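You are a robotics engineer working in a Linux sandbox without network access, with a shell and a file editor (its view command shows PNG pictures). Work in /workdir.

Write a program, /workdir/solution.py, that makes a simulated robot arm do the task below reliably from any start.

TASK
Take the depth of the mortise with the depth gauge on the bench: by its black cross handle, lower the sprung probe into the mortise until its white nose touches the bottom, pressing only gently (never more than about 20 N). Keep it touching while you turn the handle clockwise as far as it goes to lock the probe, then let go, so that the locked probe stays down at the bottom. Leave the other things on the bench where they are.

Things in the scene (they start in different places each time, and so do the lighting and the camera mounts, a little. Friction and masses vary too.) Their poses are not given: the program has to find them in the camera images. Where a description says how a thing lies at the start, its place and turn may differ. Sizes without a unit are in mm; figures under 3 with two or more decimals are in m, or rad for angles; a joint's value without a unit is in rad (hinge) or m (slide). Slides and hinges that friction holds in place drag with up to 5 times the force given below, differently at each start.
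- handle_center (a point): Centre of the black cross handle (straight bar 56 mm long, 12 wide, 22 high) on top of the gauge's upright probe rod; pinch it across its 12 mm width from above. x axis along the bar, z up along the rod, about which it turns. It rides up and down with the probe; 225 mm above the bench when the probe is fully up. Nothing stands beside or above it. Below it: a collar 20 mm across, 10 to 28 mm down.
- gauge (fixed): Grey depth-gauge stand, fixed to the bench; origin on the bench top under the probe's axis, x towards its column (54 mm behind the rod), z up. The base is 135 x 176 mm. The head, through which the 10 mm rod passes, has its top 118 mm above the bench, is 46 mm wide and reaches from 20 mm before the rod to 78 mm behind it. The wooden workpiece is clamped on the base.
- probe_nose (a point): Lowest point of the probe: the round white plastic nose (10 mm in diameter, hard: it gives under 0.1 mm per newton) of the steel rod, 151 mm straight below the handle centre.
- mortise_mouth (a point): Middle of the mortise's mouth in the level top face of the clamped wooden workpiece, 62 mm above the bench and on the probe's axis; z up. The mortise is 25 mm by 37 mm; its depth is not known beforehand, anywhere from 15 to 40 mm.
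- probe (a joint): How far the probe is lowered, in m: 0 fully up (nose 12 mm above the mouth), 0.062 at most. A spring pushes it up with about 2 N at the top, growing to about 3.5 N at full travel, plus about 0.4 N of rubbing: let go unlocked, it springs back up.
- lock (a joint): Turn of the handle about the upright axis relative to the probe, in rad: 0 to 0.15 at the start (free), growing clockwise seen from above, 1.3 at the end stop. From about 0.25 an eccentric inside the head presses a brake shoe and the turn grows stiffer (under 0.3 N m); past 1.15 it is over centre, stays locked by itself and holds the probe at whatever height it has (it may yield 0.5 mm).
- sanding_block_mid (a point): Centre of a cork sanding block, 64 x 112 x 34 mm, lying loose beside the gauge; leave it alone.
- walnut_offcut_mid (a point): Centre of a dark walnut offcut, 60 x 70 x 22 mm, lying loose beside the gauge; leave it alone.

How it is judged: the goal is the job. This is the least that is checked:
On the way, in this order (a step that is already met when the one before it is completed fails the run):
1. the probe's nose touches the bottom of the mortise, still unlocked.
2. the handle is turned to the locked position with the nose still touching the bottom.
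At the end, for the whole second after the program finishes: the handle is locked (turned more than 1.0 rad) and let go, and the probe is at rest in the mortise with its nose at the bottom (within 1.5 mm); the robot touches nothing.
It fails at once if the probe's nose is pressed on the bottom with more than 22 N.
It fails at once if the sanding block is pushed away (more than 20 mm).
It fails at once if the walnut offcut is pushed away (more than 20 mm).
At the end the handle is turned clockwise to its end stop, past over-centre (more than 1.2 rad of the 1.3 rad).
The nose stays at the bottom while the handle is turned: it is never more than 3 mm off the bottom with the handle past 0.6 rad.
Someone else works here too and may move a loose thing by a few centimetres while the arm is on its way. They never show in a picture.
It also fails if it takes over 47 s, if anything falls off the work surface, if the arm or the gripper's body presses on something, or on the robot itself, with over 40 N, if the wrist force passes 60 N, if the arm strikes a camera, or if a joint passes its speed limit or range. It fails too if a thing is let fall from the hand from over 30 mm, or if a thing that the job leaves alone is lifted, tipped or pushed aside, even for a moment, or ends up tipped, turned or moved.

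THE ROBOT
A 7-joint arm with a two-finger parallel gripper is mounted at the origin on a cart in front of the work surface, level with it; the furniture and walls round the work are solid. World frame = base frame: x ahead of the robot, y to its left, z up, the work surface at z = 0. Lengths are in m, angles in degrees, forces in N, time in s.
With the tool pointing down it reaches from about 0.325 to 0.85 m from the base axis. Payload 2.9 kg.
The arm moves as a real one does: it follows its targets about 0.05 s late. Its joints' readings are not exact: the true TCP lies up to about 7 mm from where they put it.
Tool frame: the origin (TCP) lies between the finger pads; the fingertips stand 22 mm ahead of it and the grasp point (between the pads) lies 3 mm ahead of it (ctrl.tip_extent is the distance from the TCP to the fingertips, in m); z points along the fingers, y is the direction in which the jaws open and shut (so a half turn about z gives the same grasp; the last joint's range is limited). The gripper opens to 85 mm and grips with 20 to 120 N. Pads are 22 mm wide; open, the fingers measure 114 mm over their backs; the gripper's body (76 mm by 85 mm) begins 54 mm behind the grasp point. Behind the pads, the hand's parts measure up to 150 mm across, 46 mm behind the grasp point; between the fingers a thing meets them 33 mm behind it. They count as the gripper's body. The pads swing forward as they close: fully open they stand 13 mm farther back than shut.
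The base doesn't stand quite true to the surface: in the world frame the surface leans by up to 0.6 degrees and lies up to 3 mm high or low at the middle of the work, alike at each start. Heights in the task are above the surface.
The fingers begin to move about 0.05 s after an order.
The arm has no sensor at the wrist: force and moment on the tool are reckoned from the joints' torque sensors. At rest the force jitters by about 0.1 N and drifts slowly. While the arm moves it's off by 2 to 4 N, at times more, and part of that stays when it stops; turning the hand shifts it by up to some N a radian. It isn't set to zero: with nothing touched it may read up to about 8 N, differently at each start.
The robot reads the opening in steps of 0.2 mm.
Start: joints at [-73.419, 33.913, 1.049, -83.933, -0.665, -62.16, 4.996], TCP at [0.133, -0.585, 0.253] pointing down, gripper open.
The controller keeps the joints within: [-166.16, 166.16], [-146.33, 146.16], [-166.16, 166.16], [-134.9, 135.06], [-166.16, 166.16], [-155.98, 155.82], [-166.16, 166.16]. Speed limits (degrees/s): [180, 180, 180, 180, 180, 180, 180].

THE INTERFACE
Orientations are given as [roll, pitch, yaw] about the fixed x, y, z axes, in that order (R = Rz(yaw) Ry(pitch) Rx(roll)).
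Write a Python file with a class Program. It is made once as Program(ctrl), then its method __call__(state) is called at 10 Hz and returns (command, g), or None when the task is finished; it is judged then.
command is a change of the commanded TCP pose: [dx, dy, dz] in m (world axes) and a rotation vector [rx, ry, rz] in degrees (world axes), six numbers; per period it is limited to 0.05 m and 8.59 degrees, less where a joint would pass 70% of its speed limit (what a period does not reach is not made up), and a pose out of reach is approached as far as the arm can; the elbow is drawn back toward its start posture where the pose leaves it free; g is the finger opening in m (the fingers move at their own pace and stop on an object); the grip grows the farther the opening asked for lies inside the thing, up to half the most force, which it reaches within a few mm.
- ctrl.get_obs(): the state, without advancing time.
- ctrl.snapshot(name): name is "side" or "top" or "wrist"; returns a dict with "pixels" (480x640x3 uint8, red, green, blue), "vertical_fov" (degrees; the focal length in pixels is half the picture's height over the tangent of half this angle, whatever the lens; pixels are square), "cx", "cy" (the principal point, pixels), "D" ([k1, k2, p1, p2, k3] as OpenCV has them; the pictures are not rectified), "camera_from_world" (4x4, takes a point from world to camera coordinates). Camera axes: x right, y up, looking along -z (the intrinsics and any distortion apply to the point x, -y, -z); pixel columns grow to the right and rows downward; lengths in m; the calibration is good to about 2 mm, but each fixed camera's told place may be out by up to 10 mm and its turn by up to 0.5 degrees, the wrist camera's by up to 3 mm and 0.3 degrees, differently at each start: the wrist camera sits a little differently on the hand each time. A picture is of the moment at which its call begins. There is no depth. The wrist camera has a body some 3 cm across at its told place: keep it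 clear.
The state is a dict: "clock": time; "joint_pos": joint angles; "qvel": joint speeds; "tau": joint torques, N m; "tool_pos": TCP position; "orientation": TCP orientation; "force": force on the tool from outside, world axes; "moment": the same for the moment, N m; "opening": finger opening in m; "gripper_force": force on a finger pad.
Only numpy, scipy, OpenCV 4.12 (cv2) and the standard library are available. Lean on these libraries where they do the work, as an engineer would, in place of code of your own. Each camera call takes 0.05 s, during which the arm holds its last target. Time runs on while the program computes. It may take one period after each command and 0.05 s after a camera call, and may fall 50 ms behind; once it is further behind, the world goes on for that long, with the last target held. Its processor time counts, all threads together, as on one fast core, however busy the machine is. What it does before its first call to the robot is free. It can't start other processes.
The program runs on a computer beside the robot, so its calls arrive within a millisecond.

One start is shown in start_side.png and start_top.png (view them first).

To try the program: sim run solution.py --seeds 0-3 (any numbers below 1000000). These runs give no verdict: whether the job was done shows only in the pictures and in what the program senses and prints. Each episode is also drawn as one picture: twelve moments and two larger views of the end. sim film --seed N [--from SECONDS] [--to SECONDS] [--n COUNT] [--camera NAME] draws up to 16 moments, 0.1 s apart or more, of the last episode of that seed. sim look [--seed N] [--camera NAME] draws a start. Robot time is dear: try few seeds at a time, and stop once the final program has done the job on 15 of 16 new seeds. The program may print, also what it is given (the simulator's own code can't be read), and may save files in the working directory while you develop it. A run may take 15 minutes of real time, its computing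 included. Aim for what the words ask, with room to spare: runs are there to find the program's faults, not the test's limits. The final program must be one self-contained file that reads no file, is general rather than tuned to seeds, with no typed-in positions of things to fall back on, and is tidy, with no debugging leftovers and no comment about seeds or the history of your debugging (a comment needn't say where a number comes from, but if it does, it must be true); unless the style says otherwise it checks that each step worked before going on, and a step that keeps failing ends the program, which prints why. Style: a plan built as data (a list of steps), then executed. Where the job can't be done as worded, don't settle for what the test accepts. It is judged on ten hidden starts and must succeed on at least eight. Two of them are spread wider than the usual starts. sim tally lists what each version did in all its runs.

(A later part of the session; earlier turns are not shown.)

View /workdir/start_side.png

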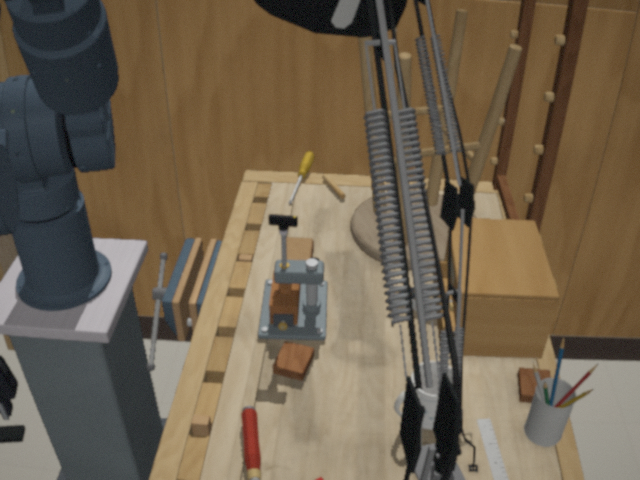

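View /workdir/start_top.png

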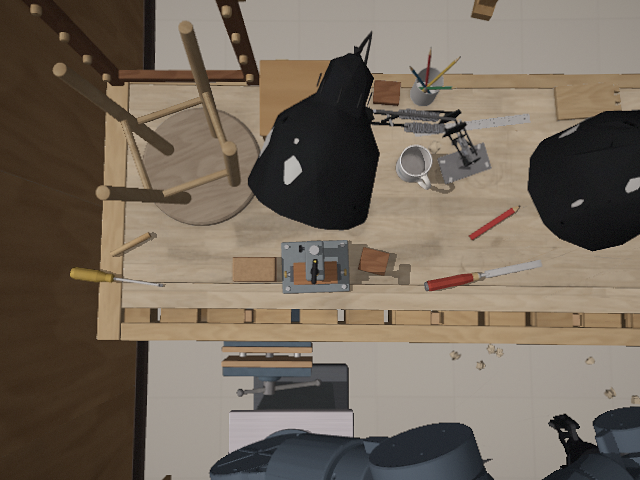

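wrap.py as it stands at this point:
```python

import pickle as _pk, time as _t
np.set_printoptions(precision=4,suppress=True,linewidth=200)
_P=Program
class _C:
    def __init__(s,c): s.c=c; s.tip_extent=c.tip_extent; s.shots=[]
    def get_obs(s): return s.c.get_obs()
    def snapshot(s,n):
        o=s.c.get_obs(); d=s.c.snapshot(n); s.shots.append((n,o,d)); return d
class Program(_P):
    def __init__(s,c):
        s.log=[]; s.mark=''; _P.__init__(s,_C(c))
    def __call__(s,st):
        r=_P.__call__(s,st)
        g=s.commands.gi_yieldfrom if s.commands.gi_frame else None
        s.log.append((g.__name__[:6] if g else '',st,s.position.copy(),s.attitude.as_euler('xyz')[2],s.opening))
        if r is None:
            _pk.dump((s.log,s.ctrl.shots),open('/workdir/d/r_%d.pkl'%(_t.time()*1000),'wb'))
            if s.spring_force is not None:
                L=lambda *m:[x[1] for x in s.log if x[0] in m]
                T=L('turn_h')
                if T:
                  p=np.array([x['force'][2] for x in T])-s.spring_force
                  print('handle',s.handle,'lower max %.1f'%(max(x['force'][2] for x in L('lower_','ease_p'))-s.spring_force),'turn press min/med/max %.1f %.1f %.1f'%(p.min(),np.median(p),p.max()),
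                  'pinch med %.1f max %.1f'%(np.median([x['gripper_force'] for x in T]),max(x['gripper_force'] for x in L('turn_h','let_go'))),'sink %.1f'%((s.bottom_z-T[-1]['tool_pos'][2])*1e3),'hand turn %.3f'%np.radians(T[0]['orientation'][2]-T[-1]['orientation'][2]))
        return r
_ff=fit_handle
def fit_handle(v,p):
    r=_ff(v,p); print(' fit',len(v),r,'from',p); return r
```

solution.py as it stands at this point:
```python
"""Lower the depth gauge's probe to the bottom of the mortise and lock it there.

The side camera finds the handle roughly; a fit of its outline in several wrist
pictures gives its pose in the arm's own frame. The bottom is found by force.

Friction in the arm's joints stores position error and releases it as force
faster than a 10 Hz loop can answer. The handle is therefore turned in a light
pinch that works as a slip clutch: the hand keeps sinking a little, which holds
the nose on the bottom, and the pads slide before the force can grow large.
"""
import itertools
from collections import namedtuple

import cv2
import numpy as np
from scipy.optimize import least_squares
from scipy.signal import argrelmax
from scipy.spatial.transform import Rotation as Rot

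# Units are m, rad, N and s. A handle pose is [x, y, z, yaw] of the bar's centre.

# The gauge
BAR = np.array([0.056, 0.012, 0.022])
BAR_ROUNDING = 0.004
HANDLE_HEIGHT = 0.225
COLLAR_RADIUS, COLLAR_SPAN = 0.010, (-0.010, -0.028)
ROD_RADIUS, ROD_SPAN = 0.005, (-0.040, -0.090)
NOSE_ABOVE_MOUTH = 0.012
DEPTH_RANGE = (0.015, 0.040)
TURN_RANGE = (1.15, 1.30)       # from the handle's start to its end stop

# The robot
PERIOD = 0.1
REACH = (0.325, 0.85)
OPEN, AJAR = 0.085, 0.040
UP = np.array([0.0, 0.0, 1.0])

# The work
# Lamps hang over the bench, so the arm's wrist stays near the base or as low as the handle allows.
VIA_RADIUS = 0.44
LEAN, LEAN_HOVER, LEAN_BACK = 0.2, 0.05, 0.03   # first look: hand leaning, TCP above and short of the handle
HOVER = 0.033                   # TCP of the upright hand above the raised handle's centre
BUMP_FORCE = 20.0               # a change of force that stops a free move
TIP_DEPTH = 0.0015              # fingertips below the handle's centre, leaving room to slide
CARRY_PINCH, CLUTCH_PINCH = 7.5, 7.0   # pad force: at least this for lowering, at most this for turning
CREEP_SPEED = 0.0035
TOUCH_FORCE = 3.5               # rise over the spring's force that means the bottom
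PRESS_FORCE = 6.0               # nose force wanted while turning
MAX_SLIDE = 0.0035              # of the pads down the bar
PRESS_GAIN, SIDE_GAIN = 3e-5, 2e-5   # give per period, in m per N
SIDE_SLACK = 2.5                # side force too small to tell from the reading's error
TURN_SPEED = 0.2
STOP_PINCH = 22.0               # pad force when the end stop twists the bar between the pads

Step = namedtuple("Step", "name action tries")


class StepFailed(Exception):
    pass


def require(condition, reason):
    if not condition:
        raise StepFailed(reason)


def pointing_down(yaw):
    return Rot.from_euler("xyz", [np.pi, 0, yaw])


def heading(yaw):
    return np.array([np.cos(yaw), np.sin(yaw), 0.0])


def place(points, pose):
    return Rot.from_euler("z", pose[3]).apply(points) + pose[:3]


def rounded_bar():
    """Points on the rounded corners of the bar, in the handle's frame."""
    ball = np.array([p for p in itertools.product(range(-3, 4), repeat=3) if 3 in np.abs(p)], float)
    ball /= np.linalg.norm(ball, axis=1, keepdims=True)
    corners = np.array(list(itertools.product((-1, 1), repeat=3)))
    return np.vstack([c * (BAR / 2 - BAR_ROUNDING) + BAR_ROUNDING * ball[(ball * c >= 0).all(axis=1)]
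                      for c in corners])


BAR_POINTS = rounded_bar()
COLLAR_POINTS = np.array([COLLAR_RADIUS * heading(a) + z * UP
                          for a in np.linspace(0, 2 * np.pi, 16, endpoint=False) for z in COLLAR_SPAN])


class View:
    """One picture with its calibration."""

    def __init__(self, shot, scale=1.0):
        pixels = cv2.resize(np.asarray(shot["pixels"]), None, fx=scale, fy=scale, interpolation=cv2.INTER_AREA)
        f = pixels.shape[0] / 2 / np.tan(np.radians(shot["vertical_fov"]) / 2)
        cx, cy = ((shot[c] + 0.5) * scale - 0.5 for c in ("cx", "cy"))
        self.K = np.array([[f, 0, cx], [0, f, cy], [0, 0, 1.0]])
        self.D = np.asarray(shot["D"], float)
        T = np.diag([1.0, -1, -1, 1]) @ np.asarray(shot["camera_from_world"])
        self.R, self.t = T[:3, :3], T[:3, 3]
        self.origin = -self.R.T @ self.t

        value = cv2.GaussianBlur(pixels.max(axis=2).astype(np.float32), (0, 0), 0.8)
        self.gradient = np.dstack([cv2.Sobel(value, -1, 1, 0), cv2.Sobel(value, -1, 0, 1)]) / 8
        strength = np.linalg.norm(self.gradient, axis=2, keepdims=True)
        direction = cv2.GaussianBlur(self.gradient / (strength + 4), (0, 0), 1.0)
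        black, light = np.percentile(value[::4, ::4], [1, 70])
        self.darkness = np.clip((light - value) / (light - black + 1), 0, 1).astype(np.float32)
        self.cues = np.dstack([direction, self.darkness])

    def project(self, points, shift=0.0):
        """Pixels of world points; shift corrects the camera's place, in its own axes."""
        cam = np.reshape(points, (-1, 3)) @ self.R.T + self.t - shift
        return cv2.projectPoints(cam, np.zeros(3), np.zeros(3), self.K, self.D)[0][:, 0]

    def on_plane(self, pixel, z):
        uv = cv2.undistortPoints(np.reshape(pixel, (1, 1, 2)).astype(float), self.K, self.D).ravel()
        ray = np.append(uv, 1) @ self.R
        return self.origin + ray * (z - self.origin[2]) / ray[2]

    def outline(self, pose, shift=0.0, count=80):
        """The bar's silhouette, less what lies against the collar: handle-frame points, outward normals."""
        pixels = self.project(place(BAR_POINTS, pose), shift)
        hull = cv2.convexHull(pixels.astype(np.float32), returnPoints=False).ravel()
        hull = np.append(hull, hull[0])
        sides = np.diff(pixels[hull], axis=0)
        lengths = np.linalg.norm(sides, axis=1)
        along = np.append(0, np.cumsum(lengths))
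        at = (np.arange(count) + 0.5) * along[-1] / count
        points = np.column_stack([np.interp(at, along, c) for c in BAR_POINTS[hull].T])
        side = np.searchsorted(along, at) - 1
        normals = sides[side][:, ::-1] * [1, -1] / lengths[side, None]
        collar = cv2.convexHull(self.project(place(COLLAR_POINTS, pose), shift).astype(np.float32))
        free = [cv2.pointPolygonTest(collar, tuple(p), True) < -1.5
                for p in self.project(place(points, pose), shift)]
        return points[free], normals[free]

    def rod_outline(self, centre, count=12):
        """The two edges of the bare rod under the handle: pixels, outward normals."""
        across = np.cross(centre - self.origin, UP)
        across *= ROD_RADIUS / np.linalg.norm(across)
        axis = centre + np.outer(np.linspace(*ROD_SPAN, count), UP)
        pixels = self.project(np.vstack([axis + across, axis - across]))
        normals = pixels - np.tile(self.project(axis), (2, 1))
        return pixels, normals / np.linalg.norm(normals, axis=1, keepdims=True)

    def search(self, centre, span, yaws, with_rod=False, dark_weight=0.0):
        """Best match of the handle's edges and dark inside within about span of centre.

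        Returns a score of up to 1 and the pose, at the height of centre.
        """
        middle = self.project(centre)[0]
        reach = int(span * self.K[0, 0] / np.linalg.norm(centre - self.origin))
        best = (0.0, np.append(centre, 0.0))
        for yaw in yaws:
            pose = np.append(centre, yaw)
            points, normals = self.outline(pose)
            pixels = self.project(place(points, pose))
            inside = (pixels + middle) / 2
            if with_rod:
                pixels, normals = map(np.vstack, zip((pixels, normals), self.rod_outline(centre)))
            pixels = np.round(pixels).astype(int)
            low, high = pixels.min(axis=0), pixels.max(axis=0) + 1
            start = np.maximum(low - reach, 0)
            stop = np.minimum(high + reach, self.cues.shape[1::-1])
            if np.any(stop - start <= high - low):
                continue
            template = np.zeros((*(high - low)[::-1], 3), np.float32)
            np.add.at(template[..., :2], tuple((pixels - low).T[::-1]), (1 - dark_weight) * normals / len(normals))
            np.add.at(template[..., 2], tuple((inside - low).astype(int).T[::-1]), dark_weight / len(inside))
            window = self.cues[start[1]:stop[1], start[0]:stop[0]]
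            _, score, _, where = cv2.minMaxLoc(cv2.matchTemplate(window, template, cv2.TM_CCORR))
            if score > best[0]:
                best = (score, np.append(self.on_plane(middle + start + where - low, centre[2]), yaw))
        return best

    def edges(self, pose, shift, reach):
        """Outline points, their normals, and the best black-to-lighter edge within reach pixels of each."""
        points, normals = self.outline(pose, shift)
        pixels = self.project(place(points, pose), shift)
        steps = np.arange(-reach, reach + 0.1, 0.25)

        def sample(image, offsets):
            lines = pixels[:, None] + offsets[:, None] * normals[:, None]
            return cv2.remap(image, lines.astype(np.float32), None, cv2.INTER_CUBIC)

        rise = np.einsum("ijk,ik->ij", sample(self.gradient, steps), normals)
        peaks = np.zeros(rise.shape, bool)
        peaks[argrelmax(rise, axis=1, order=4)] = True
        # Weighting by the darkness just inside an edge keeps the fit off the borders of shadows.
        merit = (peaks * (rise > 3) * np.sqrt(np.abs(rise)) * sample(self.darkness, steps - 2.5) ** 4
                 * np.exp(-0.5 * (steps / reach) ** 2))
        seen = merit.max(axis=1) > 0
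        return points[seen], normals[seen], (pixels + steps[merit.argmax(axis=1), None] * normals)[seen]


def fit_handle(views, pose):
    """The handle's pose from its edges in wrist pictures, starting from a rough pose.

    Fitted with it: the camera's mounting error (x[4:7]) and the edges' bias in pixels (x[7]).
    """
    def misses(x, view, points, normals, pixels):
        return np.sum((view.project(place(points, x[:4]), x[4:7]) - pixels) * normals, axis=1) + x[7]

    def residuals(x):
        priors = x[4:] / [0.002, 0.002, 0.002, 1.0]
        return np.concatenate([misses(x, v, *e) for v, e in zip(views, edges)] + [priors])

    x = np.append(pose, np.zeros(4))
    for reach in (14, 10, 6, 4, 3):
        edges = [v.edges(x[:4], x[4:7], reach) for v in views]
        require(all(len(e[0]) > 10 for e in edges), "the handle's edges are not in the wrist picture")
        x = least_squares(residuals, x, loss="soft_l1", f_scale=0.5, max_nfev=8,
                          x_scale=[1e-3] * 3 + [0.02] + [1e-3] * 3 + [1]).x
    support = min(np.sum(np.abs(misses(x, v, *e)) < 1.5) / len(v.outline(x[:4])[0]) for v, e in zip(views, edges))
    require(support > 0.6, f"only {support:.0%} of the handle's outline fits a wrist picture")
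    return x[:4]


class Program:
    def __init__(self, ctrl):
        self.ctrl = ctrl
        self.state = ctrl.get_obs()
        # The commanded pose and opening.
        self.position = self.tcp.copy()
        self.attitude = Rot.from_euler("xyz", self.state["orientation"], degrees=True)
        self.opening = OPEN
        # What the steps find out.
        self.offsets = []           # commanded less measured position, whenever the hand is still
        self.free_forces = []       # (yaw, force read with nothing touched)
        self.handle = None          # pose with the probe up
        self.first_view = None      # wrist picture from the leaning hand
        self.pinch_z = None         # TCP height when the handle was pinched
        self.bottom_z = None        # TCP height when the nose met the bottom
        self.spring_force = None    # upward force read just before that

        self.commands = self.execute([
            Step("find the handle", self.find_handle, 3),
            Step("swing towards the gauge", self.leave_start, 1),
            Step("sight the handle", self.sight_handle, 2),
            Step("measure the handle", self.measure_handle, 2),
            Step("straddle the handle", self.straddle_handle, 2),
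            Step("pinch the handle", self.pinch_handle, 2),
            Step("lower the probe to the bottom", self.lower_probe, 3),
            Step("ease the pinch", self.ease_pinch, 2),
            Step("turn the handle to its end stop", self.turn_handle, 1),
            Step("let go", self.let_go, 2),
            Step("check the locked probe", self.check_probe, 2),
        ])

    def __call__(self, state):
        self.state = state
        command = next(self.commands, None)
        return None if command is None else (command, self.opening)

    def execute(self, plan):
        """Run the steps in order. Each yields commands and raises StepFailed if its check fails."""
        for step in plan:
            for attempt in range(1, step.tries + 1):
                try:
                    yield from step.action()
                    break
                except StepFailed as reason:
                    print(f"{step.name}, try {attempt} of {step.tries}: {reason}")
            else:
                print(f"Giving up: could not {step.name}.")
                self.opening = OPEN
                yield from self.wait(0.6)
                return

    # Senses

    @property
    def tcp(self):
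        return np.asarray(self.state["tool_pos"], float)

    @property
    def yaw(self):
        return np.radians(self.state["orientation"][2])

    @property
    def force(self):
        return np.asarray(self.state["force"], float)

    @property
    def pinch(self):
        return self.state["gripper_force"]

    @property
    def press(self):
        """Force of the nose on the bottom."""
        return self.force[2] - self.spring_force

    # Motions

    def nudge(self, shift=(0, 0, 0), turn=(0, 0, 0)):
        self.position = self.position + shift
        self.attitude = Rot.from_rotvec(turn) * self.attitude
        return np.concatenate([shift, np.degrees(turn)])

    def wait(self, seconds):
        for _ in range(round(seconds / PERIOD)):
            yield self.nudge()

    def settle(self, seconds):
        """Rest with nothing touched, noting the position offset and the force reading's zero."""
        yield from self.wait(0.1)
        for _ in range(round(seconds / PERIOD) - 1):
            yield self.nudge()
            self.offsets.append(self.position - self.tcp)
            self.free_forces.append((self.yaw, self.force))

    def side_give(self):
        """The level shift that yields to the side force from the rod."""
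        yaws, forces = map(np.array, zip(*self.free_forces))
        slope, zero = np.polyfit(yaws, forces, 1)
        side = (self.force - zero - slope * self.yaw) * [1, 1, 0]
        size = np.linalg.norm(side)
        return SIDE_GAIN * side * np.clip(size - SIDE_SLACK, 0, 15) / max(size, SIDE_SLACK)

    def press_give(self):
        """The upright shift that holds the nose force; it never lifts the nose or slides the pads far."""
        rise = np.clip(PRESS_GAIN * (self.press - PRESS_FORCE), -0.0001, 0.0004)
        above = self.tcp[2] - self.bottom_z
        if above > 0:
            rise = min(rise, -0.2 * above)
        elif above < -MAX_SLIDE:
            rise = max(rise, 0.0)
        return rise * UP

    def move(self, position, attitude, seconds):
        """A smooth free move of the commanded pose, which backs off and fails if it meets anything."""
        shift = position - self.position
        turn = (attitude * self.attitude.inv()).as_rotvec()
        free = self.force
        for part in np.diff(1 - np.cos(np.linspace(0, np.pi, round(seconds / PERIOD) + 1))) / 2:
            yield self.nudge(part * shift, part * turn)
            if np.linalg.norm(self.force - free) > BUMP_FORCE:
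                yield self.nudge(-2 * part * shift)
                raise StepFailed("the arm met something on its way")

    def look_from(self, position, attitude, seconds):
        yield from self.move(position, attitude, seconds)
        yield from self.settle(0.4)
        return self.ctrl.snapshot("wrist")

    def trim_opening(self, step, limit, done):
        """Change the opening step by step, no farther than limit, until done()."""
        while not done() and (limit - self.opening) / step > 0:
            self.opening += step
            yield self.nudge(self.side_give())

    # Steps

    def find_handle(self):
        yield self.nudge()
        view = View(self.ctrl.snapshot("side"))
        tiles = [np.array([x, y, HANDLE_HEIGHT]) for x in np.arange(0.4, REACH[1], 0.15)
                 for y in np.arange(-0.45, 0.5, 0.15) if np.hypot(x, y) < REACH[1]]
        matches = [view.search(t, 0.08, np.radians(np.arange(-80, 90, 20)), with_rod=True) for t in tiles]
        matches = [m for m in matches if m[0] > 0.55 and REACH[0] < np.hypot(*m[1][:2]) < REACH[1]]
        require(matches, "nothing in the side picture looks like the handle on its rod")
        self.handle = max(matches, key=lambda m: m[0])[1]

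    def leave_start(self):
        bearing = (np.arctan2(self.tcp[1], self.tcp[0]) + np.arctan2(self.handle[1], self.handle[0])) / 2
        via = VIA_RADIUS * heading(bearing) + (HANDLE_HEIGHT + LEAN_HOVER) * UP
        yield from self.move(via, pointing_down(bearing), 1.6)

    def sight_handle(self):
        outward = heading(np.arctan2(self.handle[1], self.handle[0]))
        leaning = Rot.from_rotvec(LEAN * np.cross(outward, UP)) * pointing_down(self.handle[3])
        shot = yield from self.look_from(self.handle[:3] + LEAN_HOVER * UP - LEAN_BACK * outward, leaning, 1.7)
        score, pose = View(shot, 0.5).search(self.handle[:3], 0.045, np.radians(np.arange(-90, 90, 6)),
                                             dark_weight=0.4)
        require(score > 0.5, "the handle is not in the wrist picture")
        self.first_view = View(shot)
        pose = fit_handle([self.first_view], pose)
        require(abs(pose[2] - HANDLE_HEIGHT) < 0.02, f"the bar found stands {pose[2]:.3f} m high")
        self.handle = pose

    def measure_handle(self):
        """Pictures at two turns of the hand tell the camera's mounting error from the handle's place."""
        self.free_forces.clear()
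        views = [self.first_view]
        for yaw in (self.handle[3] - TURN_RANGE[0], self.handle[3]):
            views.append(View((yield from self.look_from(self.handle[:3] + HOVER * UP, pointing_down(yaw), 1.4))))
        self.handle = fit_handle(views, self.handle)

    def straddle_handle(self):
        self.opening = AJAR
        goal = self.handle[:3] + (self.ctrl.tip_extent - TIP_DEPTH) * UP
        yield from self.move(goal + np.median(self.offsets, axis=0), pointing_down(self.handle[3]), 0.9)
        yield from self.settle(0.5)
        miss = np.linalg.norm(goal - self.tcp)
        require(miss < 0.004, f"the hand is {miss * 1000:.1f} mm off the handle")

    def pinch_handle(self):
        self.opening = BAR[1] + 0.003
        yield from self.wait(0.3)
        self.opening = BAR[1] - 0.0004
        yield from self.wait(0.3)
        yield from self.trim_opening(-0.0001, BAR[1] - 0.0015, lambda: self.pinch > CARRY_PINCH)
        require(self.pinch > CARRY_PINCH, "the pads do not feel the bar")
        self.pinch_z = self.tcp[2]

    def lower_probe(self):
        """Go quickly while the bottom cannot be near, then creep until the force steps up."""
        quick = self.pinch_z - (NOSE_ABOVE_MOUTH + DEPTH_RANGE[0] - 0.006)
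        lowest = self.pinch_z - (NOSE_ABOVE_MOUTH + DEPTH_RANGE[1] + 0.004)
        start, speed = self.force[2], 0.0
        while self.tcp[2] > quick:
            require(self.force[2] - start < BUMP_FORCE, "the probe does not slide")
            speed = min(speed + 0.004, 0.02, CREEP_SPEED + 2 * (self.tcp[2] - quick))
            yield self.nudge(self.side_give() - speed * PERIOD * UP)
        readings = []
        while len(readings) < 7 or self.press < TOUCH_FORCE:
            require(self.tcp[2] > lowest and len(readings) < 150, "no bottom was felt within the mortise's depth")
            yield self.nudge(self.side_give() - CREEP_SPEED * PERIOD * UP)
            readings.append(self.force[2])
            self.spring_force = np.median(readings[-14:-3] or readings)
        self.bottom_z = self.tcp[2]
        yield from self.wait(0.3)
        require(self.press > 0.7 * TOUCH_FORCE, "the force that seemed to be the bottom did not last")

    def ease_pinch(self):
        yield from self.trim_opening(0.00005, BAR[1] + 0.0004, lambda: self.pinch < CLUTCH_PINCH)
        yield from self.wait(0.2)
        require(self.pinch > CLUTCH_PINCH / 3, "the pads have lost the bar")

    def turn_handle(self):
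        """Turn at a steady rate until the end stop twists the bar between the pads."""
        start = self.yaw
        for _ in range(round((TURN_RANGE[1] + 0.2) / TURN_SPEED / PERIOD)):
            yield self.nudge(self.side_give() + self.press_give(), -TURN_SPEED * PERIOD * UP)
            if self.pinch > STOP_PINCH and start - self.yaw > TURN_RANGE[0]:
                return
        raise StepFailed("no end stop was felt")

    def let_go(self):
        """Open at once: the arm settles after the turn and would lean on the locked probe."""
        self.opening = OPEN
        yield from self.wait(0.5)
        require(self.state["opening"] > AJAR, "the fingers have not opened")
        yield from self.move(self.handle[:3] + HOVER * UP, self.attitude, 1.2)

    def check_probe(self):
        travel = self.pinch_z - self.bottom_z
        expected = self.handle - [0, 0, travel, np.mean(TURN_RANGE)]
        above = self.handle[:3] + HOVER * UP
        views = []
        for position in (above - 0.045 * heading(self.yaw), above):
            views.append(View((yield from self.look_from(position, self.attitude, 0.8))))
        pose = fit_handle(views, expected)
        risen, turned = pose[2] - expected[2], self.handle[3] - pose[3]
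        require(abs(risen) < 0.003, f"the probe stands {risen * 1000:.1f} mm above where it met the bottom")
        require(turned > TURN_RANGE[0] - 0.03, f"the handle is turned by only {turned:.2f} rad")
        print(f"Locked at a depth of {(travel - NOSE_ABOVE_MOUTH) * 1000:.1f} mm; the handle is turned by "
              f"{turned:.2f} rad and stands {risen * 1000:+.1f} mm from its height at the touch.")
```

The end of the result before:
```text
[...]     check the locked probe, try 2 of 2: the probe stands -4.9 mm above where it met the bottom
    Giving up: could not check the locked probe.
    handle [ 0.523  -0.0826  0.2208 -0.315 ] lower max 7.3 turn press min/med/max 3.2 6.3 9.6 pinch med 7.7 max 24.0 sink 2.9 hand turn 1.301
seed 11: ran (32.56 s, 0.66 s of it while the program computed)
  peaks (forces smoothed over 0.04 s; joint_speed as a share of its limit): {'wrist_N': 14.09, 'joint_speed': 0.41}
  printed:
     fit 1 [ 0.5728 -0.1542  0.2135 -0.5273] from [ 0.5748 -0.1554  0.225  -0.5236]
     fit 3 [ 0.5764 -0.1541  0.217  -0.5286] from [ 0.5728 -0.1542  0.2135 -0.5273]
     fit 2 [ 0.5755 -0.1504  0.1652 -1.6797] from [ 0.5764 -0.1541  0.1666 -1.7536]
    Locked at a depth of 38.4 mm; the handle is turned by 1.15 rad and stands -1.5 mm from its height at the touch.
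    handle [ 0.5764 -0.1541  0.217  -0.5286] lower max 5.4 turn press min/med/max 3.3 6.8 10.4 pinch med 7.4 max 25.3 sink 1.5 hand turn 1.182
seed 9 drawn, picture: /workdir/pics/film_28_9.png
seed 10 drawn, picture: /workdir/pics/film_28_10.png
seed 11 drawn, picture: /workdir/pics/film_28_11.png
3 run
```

```bash
cd /workdir; cat > an.py <<'E'
import pickle,glob,sys,re
src=open('solution.py').read().replace("    return x[:4]\n","    return np.r_[x[:3]*1e3,x[3],x[4:7]*1e3,x[7],support,np.sqrt(np.mean(np.clip(residuals(x),-1.5,1.5)**2))]\n")
exec(src)
np.set_printoptions(precision=2,suppress=True,linewidth=200)
H=[[0.5928,-0.1316,0.2174,-0.3833],[0.5642,-0.0203,0.2193,0.1782],[0.523,-0.0826,0.2208,-0.315],[0.5764,-0.1541,0.217,-0.5286]]
ims=[]
for f,h in zip(sorted(glob.glob('d/r_*.pkl'))[-4:],H):
    log,sh=pickle.load(open(f,'rb')); W=[d for n,o,d in sh if n=='wrist']; V=[View(d) for d in W]
    print(f)
    for sub in ([0],[1],[2],[0,1],[0,2],[1,2],[0,1,2]): print(sub,fit_handle([V[i] for i in sub],np.array(h)))
    ims.append(np.hstack([d['pixels'][120:480,130:510] for d in W[:5]]))
cv2.imwrite('m.png',np.vstack(ims)[...,::-1])
E
python3 an.py
```

View /workdir/m.png

```text
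d/r_1799220108706.pkl
[0] [ 589.35 -131.27  214.08   -0.38   -0.      0.     -0.     -0.35    1.      0.23]
[1] [ 591.97 -128.65  217.41   -0.38    0.     -0.      0.     -1.01    1.      0.29]
[2] [ 588.61 -130.6   215.15   -0.38    0.     -0.      0.     -0.35    1.      0.27]
[0, 1] [ 593.26 -131.39  215.6    -0.38   -1.2    -3.46   -0.31   -0.66    0.99    0.34]
[0, 2] [ 597.82 -134.01  217.03   -0.38   -0.34   -8.57   -3.85   -0.45    0.97    0.36]
[1, 2] [ 592.73 -131.57  215.58   -0.38   -0.66   -3.63   -0.34   -0.71    0.98    0.35]
[0, 1, 2] [ 592.83 -131.63  217.39   -0.38   -0.75   -3.01   -1.56   -0.77    0.98    0.41]
d/r_1799220136161.pkl
[0] [563.41 -21.84 217.13   0.18   0.    -0.    -0.    -0.04   1.     0.23]
[1] [562.81 -21.01 219.68   0.18   0.    -0.    -0.    -1.01   1.     0.27]
[2] [562.87 -22.18 216.94   0.18  -0.    -0.     0.    -0.02   0.97   0.34]
[0, 1] [564.24 -20.15 218.45   0.18  -1.67  -0.7   -0.32  -0.41   1.     0.4 ]
[0, 2] [564.95 -22.35 217.91   0.18   0.52  -1.46  -0.94  -0.07   0.98   0.34]
[1, 2] [564.28 -20.35 218.41   0.18  -1.57  -0.88  -0.23  -0.5    1.     0.45]
[0, 1, 2] [564.25 -20.3  219.32   0.18  -1.58  -0.66  -1.73  -0.27   0.98   0.42]
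d/r_1799220137428.pkl
[0] [521.46 -79.87 214.38  -0.31  -0.     0.     0.    -0.27   1.     0.26]
[1] [524.55 -79.97 217.22  -0.32  -0.     0.    -0.    -1.15   1.     0.32]
[2] [520.11 -79.82 215.05  -0.31  -0.     0.    -0.    -0.39   1.     0.23]
[0, 1] [523.59 -81.82 215.11  -0.32   1.12  -2.56  -0.07  -0.59   1.     0.39]
[0, 2] [522.09 -80.54 221.69  -0.31   0.1    0.02  -7.05  -0.34   1.     0.29]
[1, 2] [523.01 -82.68 215.45  -0.32   1.79  -3.18  -0.32  -0.74   0.98   0.35]
[0, 1, 2] [522.99 -82.64 220.79  -0.32   1.82  -1.59  -6.09  -0.51   0.98   0.37]
d/r_1799220139462.pkl
[0] [ 572.79 -154.21  213.59   -0.53    0.      0.     -0.     -0.29    1.      0.25]
[1] [ 575.55 -150.88  216.93   -0.53   -0.     -0.     -0.     -0.96    1.      0.29]
[2] [ 572.24 -152.87  215.16   -0.53   -0.     -0.      0.     -0.49    1.      0.26]
[0, 1] [ 576.86 -153.93  215.17   -0.53   -1.63   -3.49   -0.32   -0.6     0.98    0.35]
[0, 2] [ 578.26 -154.81  218.47   -0.53   -1.37   -4.8    -4.95   -0.44    0.97    0.35]
[1, 2] [ 576.23 -154.07  215.25   -0.53   -1.03   -3.64   -0.34   -0.7     0.98    0.35]
[0, 1, 2] [ 576.38 -154.11  217.06   -0.53   -1.18   -3.     -1.47   -0.78    0.98    0.46]
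```

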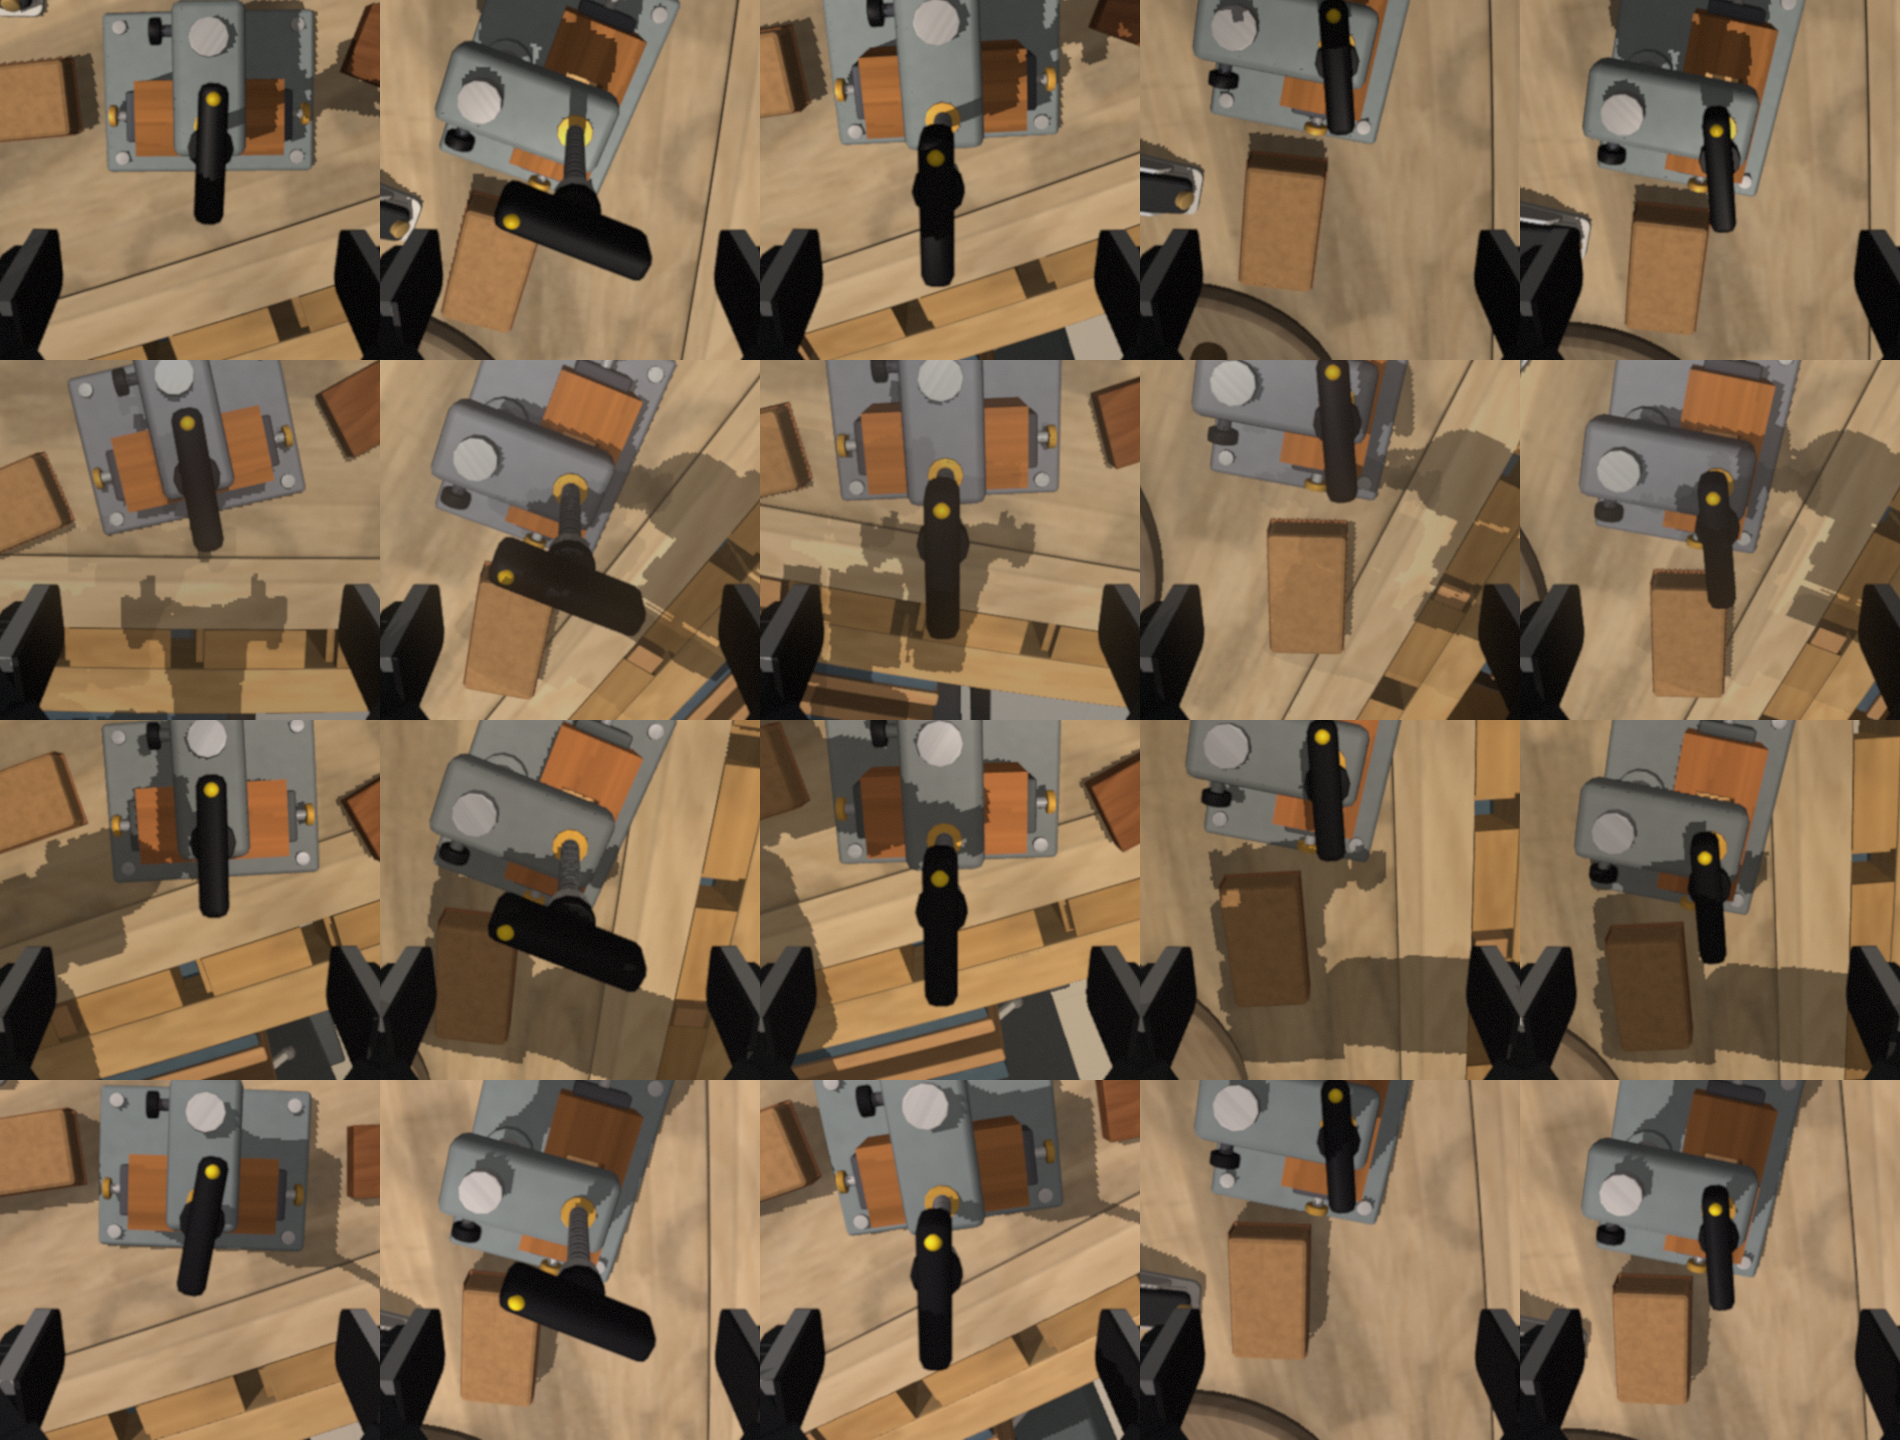

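```bash
cd /workdir; python3 - <<'E'
s=open('solution.py').read()
def rep(a,b):
    global s
    assert s.count(a)==1,a
    s=s.replace(a,b)
rep('''        self.first_view = View(shot)
        pose = fit_handle([self.first_view], pose)
''','''        pose = fit_handle([View(shot)], pose)
''')
rep("views = [self.first_view]","views = []")
rep('''        self.first_view = None      # wrist picture from the leaning hand
''','')
open('solution.py','w').write(s)
E
cat > an2.py <<'E'
import pickle,glob
from solution import *
ims=[]
for f in sorted(glob.glob('d/r_*.pkl'))[-4:]:
    log,sh=pickle.load(open(f,'rb')); n,o,d=[x for x in sh if x[0]=='wrist'][2]; v=View(d)
    R=Rot.from_euler('xyz',o['orientation'],degrees=True)
    im=cv2.resize((255*(d['pixels']/255.)**.5).astype(np.uint8),None,fx=4,fy=4,interpolation=cv2.INTER_CUBIC)
    for y in (-.0425,.0425):
      for x in (.011,-.011):
        for z,c in ((.009,(255,0,0)),(.006,(0,255,0)),(.012,(0,0,255))):
          cv2.circle(im,tuple(((v.project(o['tool_pos']+R.apply([x,y,z]))[0]+.5)*4).astype(int)),3,c,-1)
    ims.append(np.hstack([im[1300:1750,480:900],im[1300:1750,1700:2120]]))
cv2.imwrite('m.png',np.vstack([np.hstack(ims[:2]),np.hstack(ims[2:])])[...,::-1])
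E
python3 an2.py
```

View /workdir/m.png

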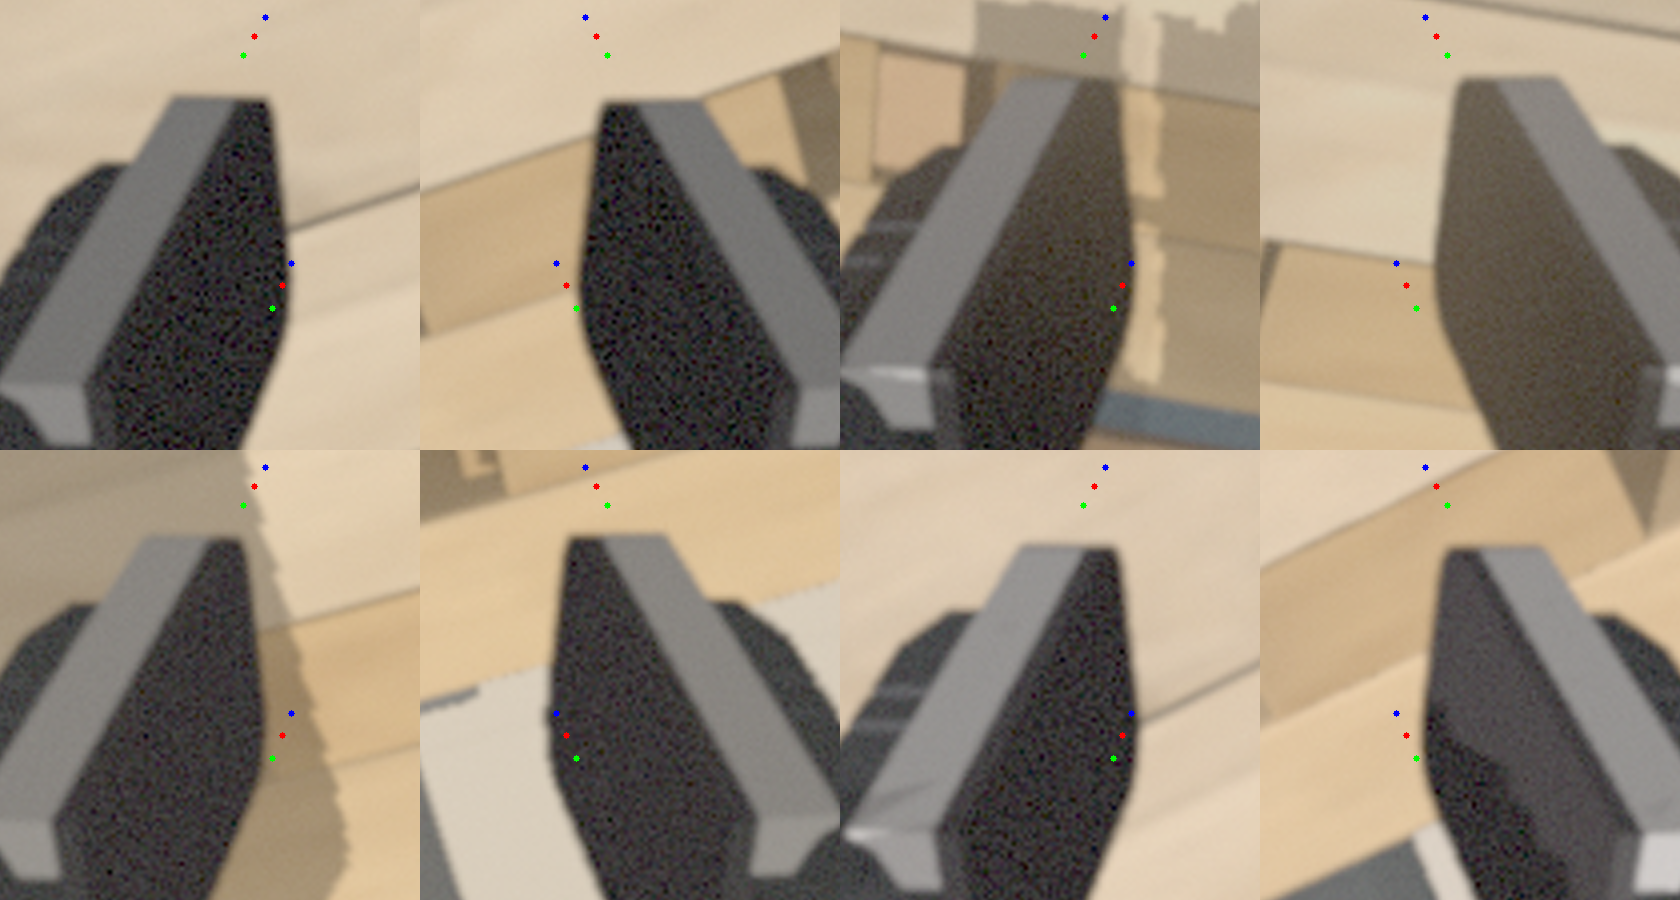

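```bash
cd /workdir; python3 - <<'E'
s=open('solution.py').read()
def rep(a,b):
    global s
    assert s.count(a)==1,a
    s=s.replace(a,b)
a=s.index("    def lower_probe"); b=s.index("    def ease_pinch")
s=s[:a]+'''    def lower_probe(self):
        """Go quickly while the bottom cannot be near, then creep until the force steps up."""
        near = self.pinch_z - (NOSE_ABOVE_MOUTH + DEPTH_RANGE[0] - 0.006)
        lowest = self.pinch_z - (NOSE_ABOVE_MOUTH + DEPTH_RANGE[1] + 0.004)
        deadline, speed = self.state["clock"] + 16, 0.0
        while True:
            self.lowering_forces.append(self.force[2])
            self.spring_force = recent_level(self.lowering_forces)
            if self.tcp[2] < near and self.press > TOUCH_FORCE:
                break
            require(self.force[2] - self.lowering_forces[0] < BUMP_FORCE, "the probe does not slide")
            require(self.tcp[2] > lowest and self.state["clock"] < deadline, "no bottom was felt")
            speed = min(speed + 0.004, QUICK_SPEED, CREEP_SPEED + 2 * max(self.tcp[2] - near, 0))
            yield self.nudge(self.side_give() - speed * PERIOD * UP)
        self.bottom_z = self.tcp[2]
        yield from self.wait(0.3)
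        require(self.press > 0.7 * TOUCH_FORCE, "the force that seemed to be the bottom did not last")

'''+s[b:]
rep("CREEP_SPEED = 0.0035","QUICK_SPEED, CREEP_SPEED = 0.02, 0.0035")
rep('''        self.bottom_z = None  ''','''        self.lowering_forces = []   # upward force read on the way down
        self.bottom_z = None  ''')
rep('''def place(''','''def recent_level(readings):
    """The level of a signal over the last second or so, leaving out a rise that has just begun."""
    return np.median(readings[-14:-3] or readings)


def place(''')
rep("STOP_PINCH = 22.0               # pad force when","STOP_PINCH = 14.0               # rise of the pad force when")
rep("        start = self.yaw\n","        start, pinches = self.yaw, []\n")
rep('''            if self.pinch > STOP_PINCH and''','''            pinches.append(self.pinch)
            if self.pinch - recent_level(pinches) > STOP_PINCH and''')
rep('''        require(self.pinch > CLUTCH_PINCH / 3, "the pads have lost the bar")
''','''        require(self.pinch > CLUTCH_PINCH / 3, "the pads have lost the bar")
        require(self.press > -1.0, "the probe has slipped up from the bottom")
''')
rep('Step("ease the pinch", self.ease_pinch, 2)','Step("ease the pinch", self.ease_pinch, 1)')
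rep('''f"the probe stands {risen * 1000:.1f} mm above where it met the bottom"''','''f"the probe stands {risen * 1000:+.1f} mm from where it met the bottom"''')
open('solution.py','w').write(s)
E
python3 - <<'E'
s=open('/workdir/wrap.py').read()
s=s[:s.index('_ff=fit_handle')]+'''_ff=fit_handle; _fits=[]
def fit_handle(v,p):
    r=_ff(v,p); _fits.append(r); return r
def gauge_yaw(shot,h):
    v=View(shot); a=np.arange(-.06,.06,.0004); X,Y=np.meshgrid(a+h[0]+.02,a+h[1])
    px=v.project(np.c_[X.ravel(),Y.ravel(),np.full(X.size,h[2]-.107)]).reshape(*X.shape,2).astype(np.float32)
    im=cv2.GaussianBlur(cv2.remap(shot['pixels'].astype(np.float32),px,None,cv2.INTER_CUBIC),(0,0),2)
    m=np.zeros((480,640),np.uint8); cv2.fillConvexPoly(m,cv2.convexHull(v.project(place(BAR_POINTS,h)).astype(np.int32)),1)
    m=cv2.remap(cv2.dilate(m,np.ones((31,31))),px,None,cv2.INTER_NEAREST,borderValue=1)==0
    gx,gy=cv2.Scharr(im,-1,1,0)[m].ravel(),cv2.Scharr(im,-1,0,1)[m].ravel()
    ang=np.arctan2(gy,gx); w=np.hypot(gx,gy); c=h[3]+np.arange(-.15,.3,.002)
    return c[np.argmax([(w*np.exp(-.5*(((ang-k+np.pi/4)%(np.pi/2)-np.pi/4)/.02)**2)).sum() for k in c])]
'''
s=s.replace("        return r\n_ff","""            g=gauge_yaw([d for n,o,d in s.ctrl.shots if n=='wrist'][0],_fits[0]); print('lock start %.3f end %.3f'%(g-s.handle[3],g-_fits[-1][3]), 'pinch before stop %.1f'%max(x['gripper_force'] for x in T[:-4]),'ease press %.1f'%(L('turn_h')[0]['force'][2]-s.spring_force))
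        return r
_ff""")
open('/workdir/wrap.py','w').write(s)
E
cat solution.py wrap.py > dev.py; sim run dev.py --seeds 6-11 | grep -v drawn
```

```text
seed 6: ran (29.2 s, 1.3 s of it while the program computed)
  peaks (forces smoothed over 0.04 s; joint_speed as a share of its limit): {'wrist_N': 13.99, 'joint_speed': 0.37}
  printed:
    Locked at a depth of 23.3 mm; the handle is turned by 1.21 rad and stands +0.1 mm from its height at the touch.
    handle [ 0.5458 -0.0161  0.2197 -0.1942] lower max 6.7 turn press min/med/max 3.4 6.4 9.8 pinch med 7.7 max 25.1 sink 2.6 hand turn 1.241
    lock start 0.093 end 1.301 pinch before stop 9.1 ease press 3.4
seed 7: ran (34.23 s, 1.52 s of it while the program computed)
  peaks (forces smoothed over 0.04 s; joint_speed as a share of its limit): {'wrist_N': 16.77, 'joint_speed': 0.37}
  printed:
    Locked at a depth of 39.9 mm; the handle is turned by 1.26 rad and stands +0.4 mm from its height at the touch.
    handle [ 0.5196  0.0669  0.2187 -0.2512] lower max 5.7 turn press min/med/max 4.3 6.4 11.1 pinch med 6.9 max 24.7 sink 1.6 hand turn 1.302
    lock start 0.025 end 1.290 pinch before stop 8.2 ease press 4.3
seed 8: ran (30.78 s, 1.48 s of it while the program computed)
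  peaks (forces smoothed over 0.04 s; joint_speed as a share of its limit): {'wrist_N': 14.41, 'joint_speed': 0.37}
  printed:
    Locked at a depth of 29.2 mm; the handle is turned by 1.16 rad and stands +0.4 mm from its height at the touch.
    handle [0.5207 0.0889 0.2186 0.0883] lower max 7.3 turn press min/med/max 4.5 6.3 9.8 pinch med 7.8 max 22.6 sink 2.5 hand turn 1.184
    lock start 0.135 end 1.297 pinch before stop 8.6 ease press 4.5
seed 9: ran (28.32 s, 1.42 s of it while the program computed)
  peaks (forces smoothed over 0.04 s; joint_speed as a share of its limit): {'wrist_N': 14.5, 'joint_speed': 0.37}
  printed:
    Locked at a depth of 18.7 mm; the handle is turned by 1.26 rad and stands +0.3 mm from its height at the touch.
    handle [ 0.5643 -0.0203  0.2185  0.1785] lower max 9.1 turn press min/med/max 3.5 6.5 10.2 pinch med 7.3 max 28.9 sink 2.3 hand turn 1.300
    lock start 0.041 end 1.299 pinch before stop 8.1 ease press 8.5
seed 10: ran (29.68 s, 1.48 s of it while the program computed)
  peaks (forces smoothed over 0.04 s; joint_speed as a share of its limit): {'wrist_N': 14.6, 'joint_speed': 0.37}
  printed:
    Locked at a depth of 23.0 mm; the handle is turned by 1.26 rad and stands +1.1 mm from its height at the touch.
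    handle [ 0.523  -0.0827  0.2154 -0.3154] lower max 7.7 turn press min/med/max 4.0 6.4 10.2 pinch med 9.1 max 28.2 sink 2.1 hand turn 1.300
    lock start 0.037 end 1.302 pinch before stop 9.8 ease press 4.0
seed 11: ran (37.18 s, 1.48 s of it while the program computed)
  peaks (forces smoothed over 0.04 s; joint_speed as a share of its limit): {'wrist_N': 15.48, 'joint_speed': 0.41}
  printed:
    measure the handle, try 1 of 2: only 21% of the handle's outline fits a wrist picture
    Locked at a depth of 38.4 mm; the handle is turned by 1.15 rad and stands +0.6 mm from its height at the touch.
    handle [ 0.576  -0.1541  0.215  -0.5277] lower max 6.5 turn press min/med/max 2.2 6.7 11.8 pinch med 8.2 max 26.1 sink 1.0 hand turn 1.182
    lock start 0.154 end 1.307 pinch before stop 9.2 ease press 5.2
6 run
```

```bash
cd /workdir; cp solution.py old.py; python3 - <<'E'
s=open('solution.py').read()
def rep(a,b):
    global s
    assert s.count(a)==1,a
    s=s.replace(a,b)
rep("def fit_handle(views, pose):","def fit_handle(shots, pose):")
rep('''    x = np.append(pose, np.zeros(4))
    for reach in (14, 10, 6, 4, 3):
        edges = [v.edges(x[:4], x[4:7], reach) for v in views]
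''','''    views = [View(shot) for shot in shots]
    yaws = pose[3] + np.arange(-0.1, 0.11, 0.05)
    # Until the mounting error is known the pictures disagree, so each starts from its own best match.
    guesses = [View(shot, 0.5).search(pose[:3], 0.012, yaws, dark_weight=DARK_WEIGHT)[1] for shot in shots]
    x = np.append(np.mean(guesses, axis=0), np.zeros(4))
    for reach in (10, 8, 5, 3):
        edges = [v.edges(guess, x[4:7], reach) for v, guess in zip(views, guesses)]
''')
rep('''x_scale=[1e-3] * 3 + [0.02] + [1e-3] * 3 + [1]).x
''','''x_scale=[1e-3] * 3 + [0.02] + [1e-3] * 3 + [1]).x
        guesses = [x[:4]] * len(views)
''')
rep("max_nfev=8","max_nfev=20")
rep("dark_weight=0.4)","dark_weight=DARK_WEIGHT)")
rep("BUMP_FORCE = 20.0 ","DARK_WEIGHT = 0.4               # share of a wrist-picture match that asks for a dark inside\nBUMP_FORCE = 20.0 ")
rep("fit_handle([View(shot)], pose)","fit_handle([shot], pose)")
rep('''        views = []
        for yaw in''','''        shots = []
        for yaw in''')
rep("views.append(View((yield from self.look_from(self.handle[:3] + HOVER * UP, pointing_down(yaw), 1.4))))","shots.append((yield from self.look_from(self.handle[:3] + HOVER * UP, pointing_down(yaw), 1.4)))")
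rep("fit_handle(views, self.handle)","fit_handle(shots, self.handle)")
rep('''        views = []
        for position''','''        shots = []
        for position''')
rep("views.append(View((yield from self.look_from(position, self.attitude, 0.8))))","shots.append((yield from self.look_from(position, self.attitude, 0.8)))")
rep("fit_handle(views, expected)","fit_handle(shots, expected)")
open('solution.py','w').write(s)
E
cat > an3.py <<'E'
import pickle,glob,time
from solution import *
np.set_printoptions(precision=2,suppress=True,linewidth=200)
rng=np.random.default_rng(0)
for f in sorted(glob.glob('d/r_*.pkl'))[-10:]:
    log,sh=pickle.load(open(f,'rb')); W=[d for n,o,d in sh if n=='wrist']
    P=[x[1] for x in log if x[0]=='pinch_'][0]; h0=np.r_[P['tool_pos']-[0,0,.0205],np.radians(P['orientation'][2])]
    B=[x[1] for x in log if x[0]=='ease_p'][0]; e0=np.r_[h0[:2],B['tool_pos'][2]-.0205,h0[3]-1.225]
    out=[]
    for shots,p in ((W[:1],h0),(W[1:3],h0),(W[-2:],e0)):
        R=[];t=time.time()
        for k in range(12):
            try: R.append(fit_handle(shots,p+rng.uniform(-1,1,4)*[.006,.006,.008,.05]))
            except StepFailed as e: pass
        R=np.array(R)*1e3; out.append((len(R),np.ptp(R,axis=0),round(np.median(R[:,2]-p[2]*1e3),1).item(),round((time.time()-t)/12,2)))
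    print(*out)
E
python3 an3.py
```

```text
(12, array([0.09, 0.02, 0.38, 0.67]), -2.9, 0.06) (12, array([0.03, 0.02, 0.11, 0.25]), -1.3, 0.12) (12, array([0.01, 0.05, 0.13, 0.44]), -0.2, 0.11)
(12, array([0.02, 0.01, 0.28, 0.38]), -1.9, 0.06) (12, array([0.02, 0.03, 0.11, 0.31]), -0.6, 0.12) (12, array([0.03, 0.06, 0.08, 0.45]), -0.3, 0.11)
(12, array([0.03, 0.01, 0.12, 0.32]), -6.2, 0.07) (11, array([0.04, 0.03, 0.12, 0.49]), -5.2, 0.14) (12, array([0.01, 0.07, 0.22, 0.44]), -4.6, 0.12)
(12, array([0.06, 0.02, 0.25, 0.31]), -2.9, 0.07) (12, array([0.03, 0.03, 0.1 , 0.25]), -1.3, 0.13) (12, array([0.01, 0.03, 0.07, 0.18]), -0.9, 0.1)
(12, array([0.03, 0.01, 0.27, 0.34]), -1.1, 0.06) (12, array([0.02, 0.03, 0.13, 0.53]), 0.2, 0.12) (12, array([0.03, 0.06, 0.16, 0.22]), 0.6, 0.11)
(12, array([0.04, 0.02, 0.17, 0.53]), -1.4, 0.06) (12, array([0.01, 0.02, 0.07, 0.25]), 0.3, 0.11) (12, array([0.01, 0.03, 0.06, 0.39]), 0.3, 0.1)
(12, array([0.06, 0.04, 0.32, 0.63]), -1.1, 0.05) (12, array([0.02, 0.02, 0.13, 0.24]), 0.2, 0.11) (12, array([0.03, 0.05, 0.22, 0.45]), 0.8, 0.11)
(12, array([0.01, 0.02, 0.11, 0.52]), -1.0, 0.06) (12, array([0.03, 0.02, 0.18, 0.23]), -0.0, 0.12) (12, array([0.01, 0.07, 0.21, 0.18]), 0.7, 0.11)
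(12, array([0.04, 0.02, 0.24, 0.47]), -0.7, 0.06) (12, array([0.03, 0.02, 0.19, 0.33]), 0.2, 0.12) (12, array([0.02, 0.1 , 0.23, 0.74]), 1.1, 0.12)
(12, array([0.06, 0.03, 0.28, 0.49]), -1.1, 0.06) (12, array([0.04, 0.02, 0.12, 0.52]), 0.6, 0.13) (12, array([0.01, 0.02, 0.09, 0.29]), 1.0, 0.13)
```

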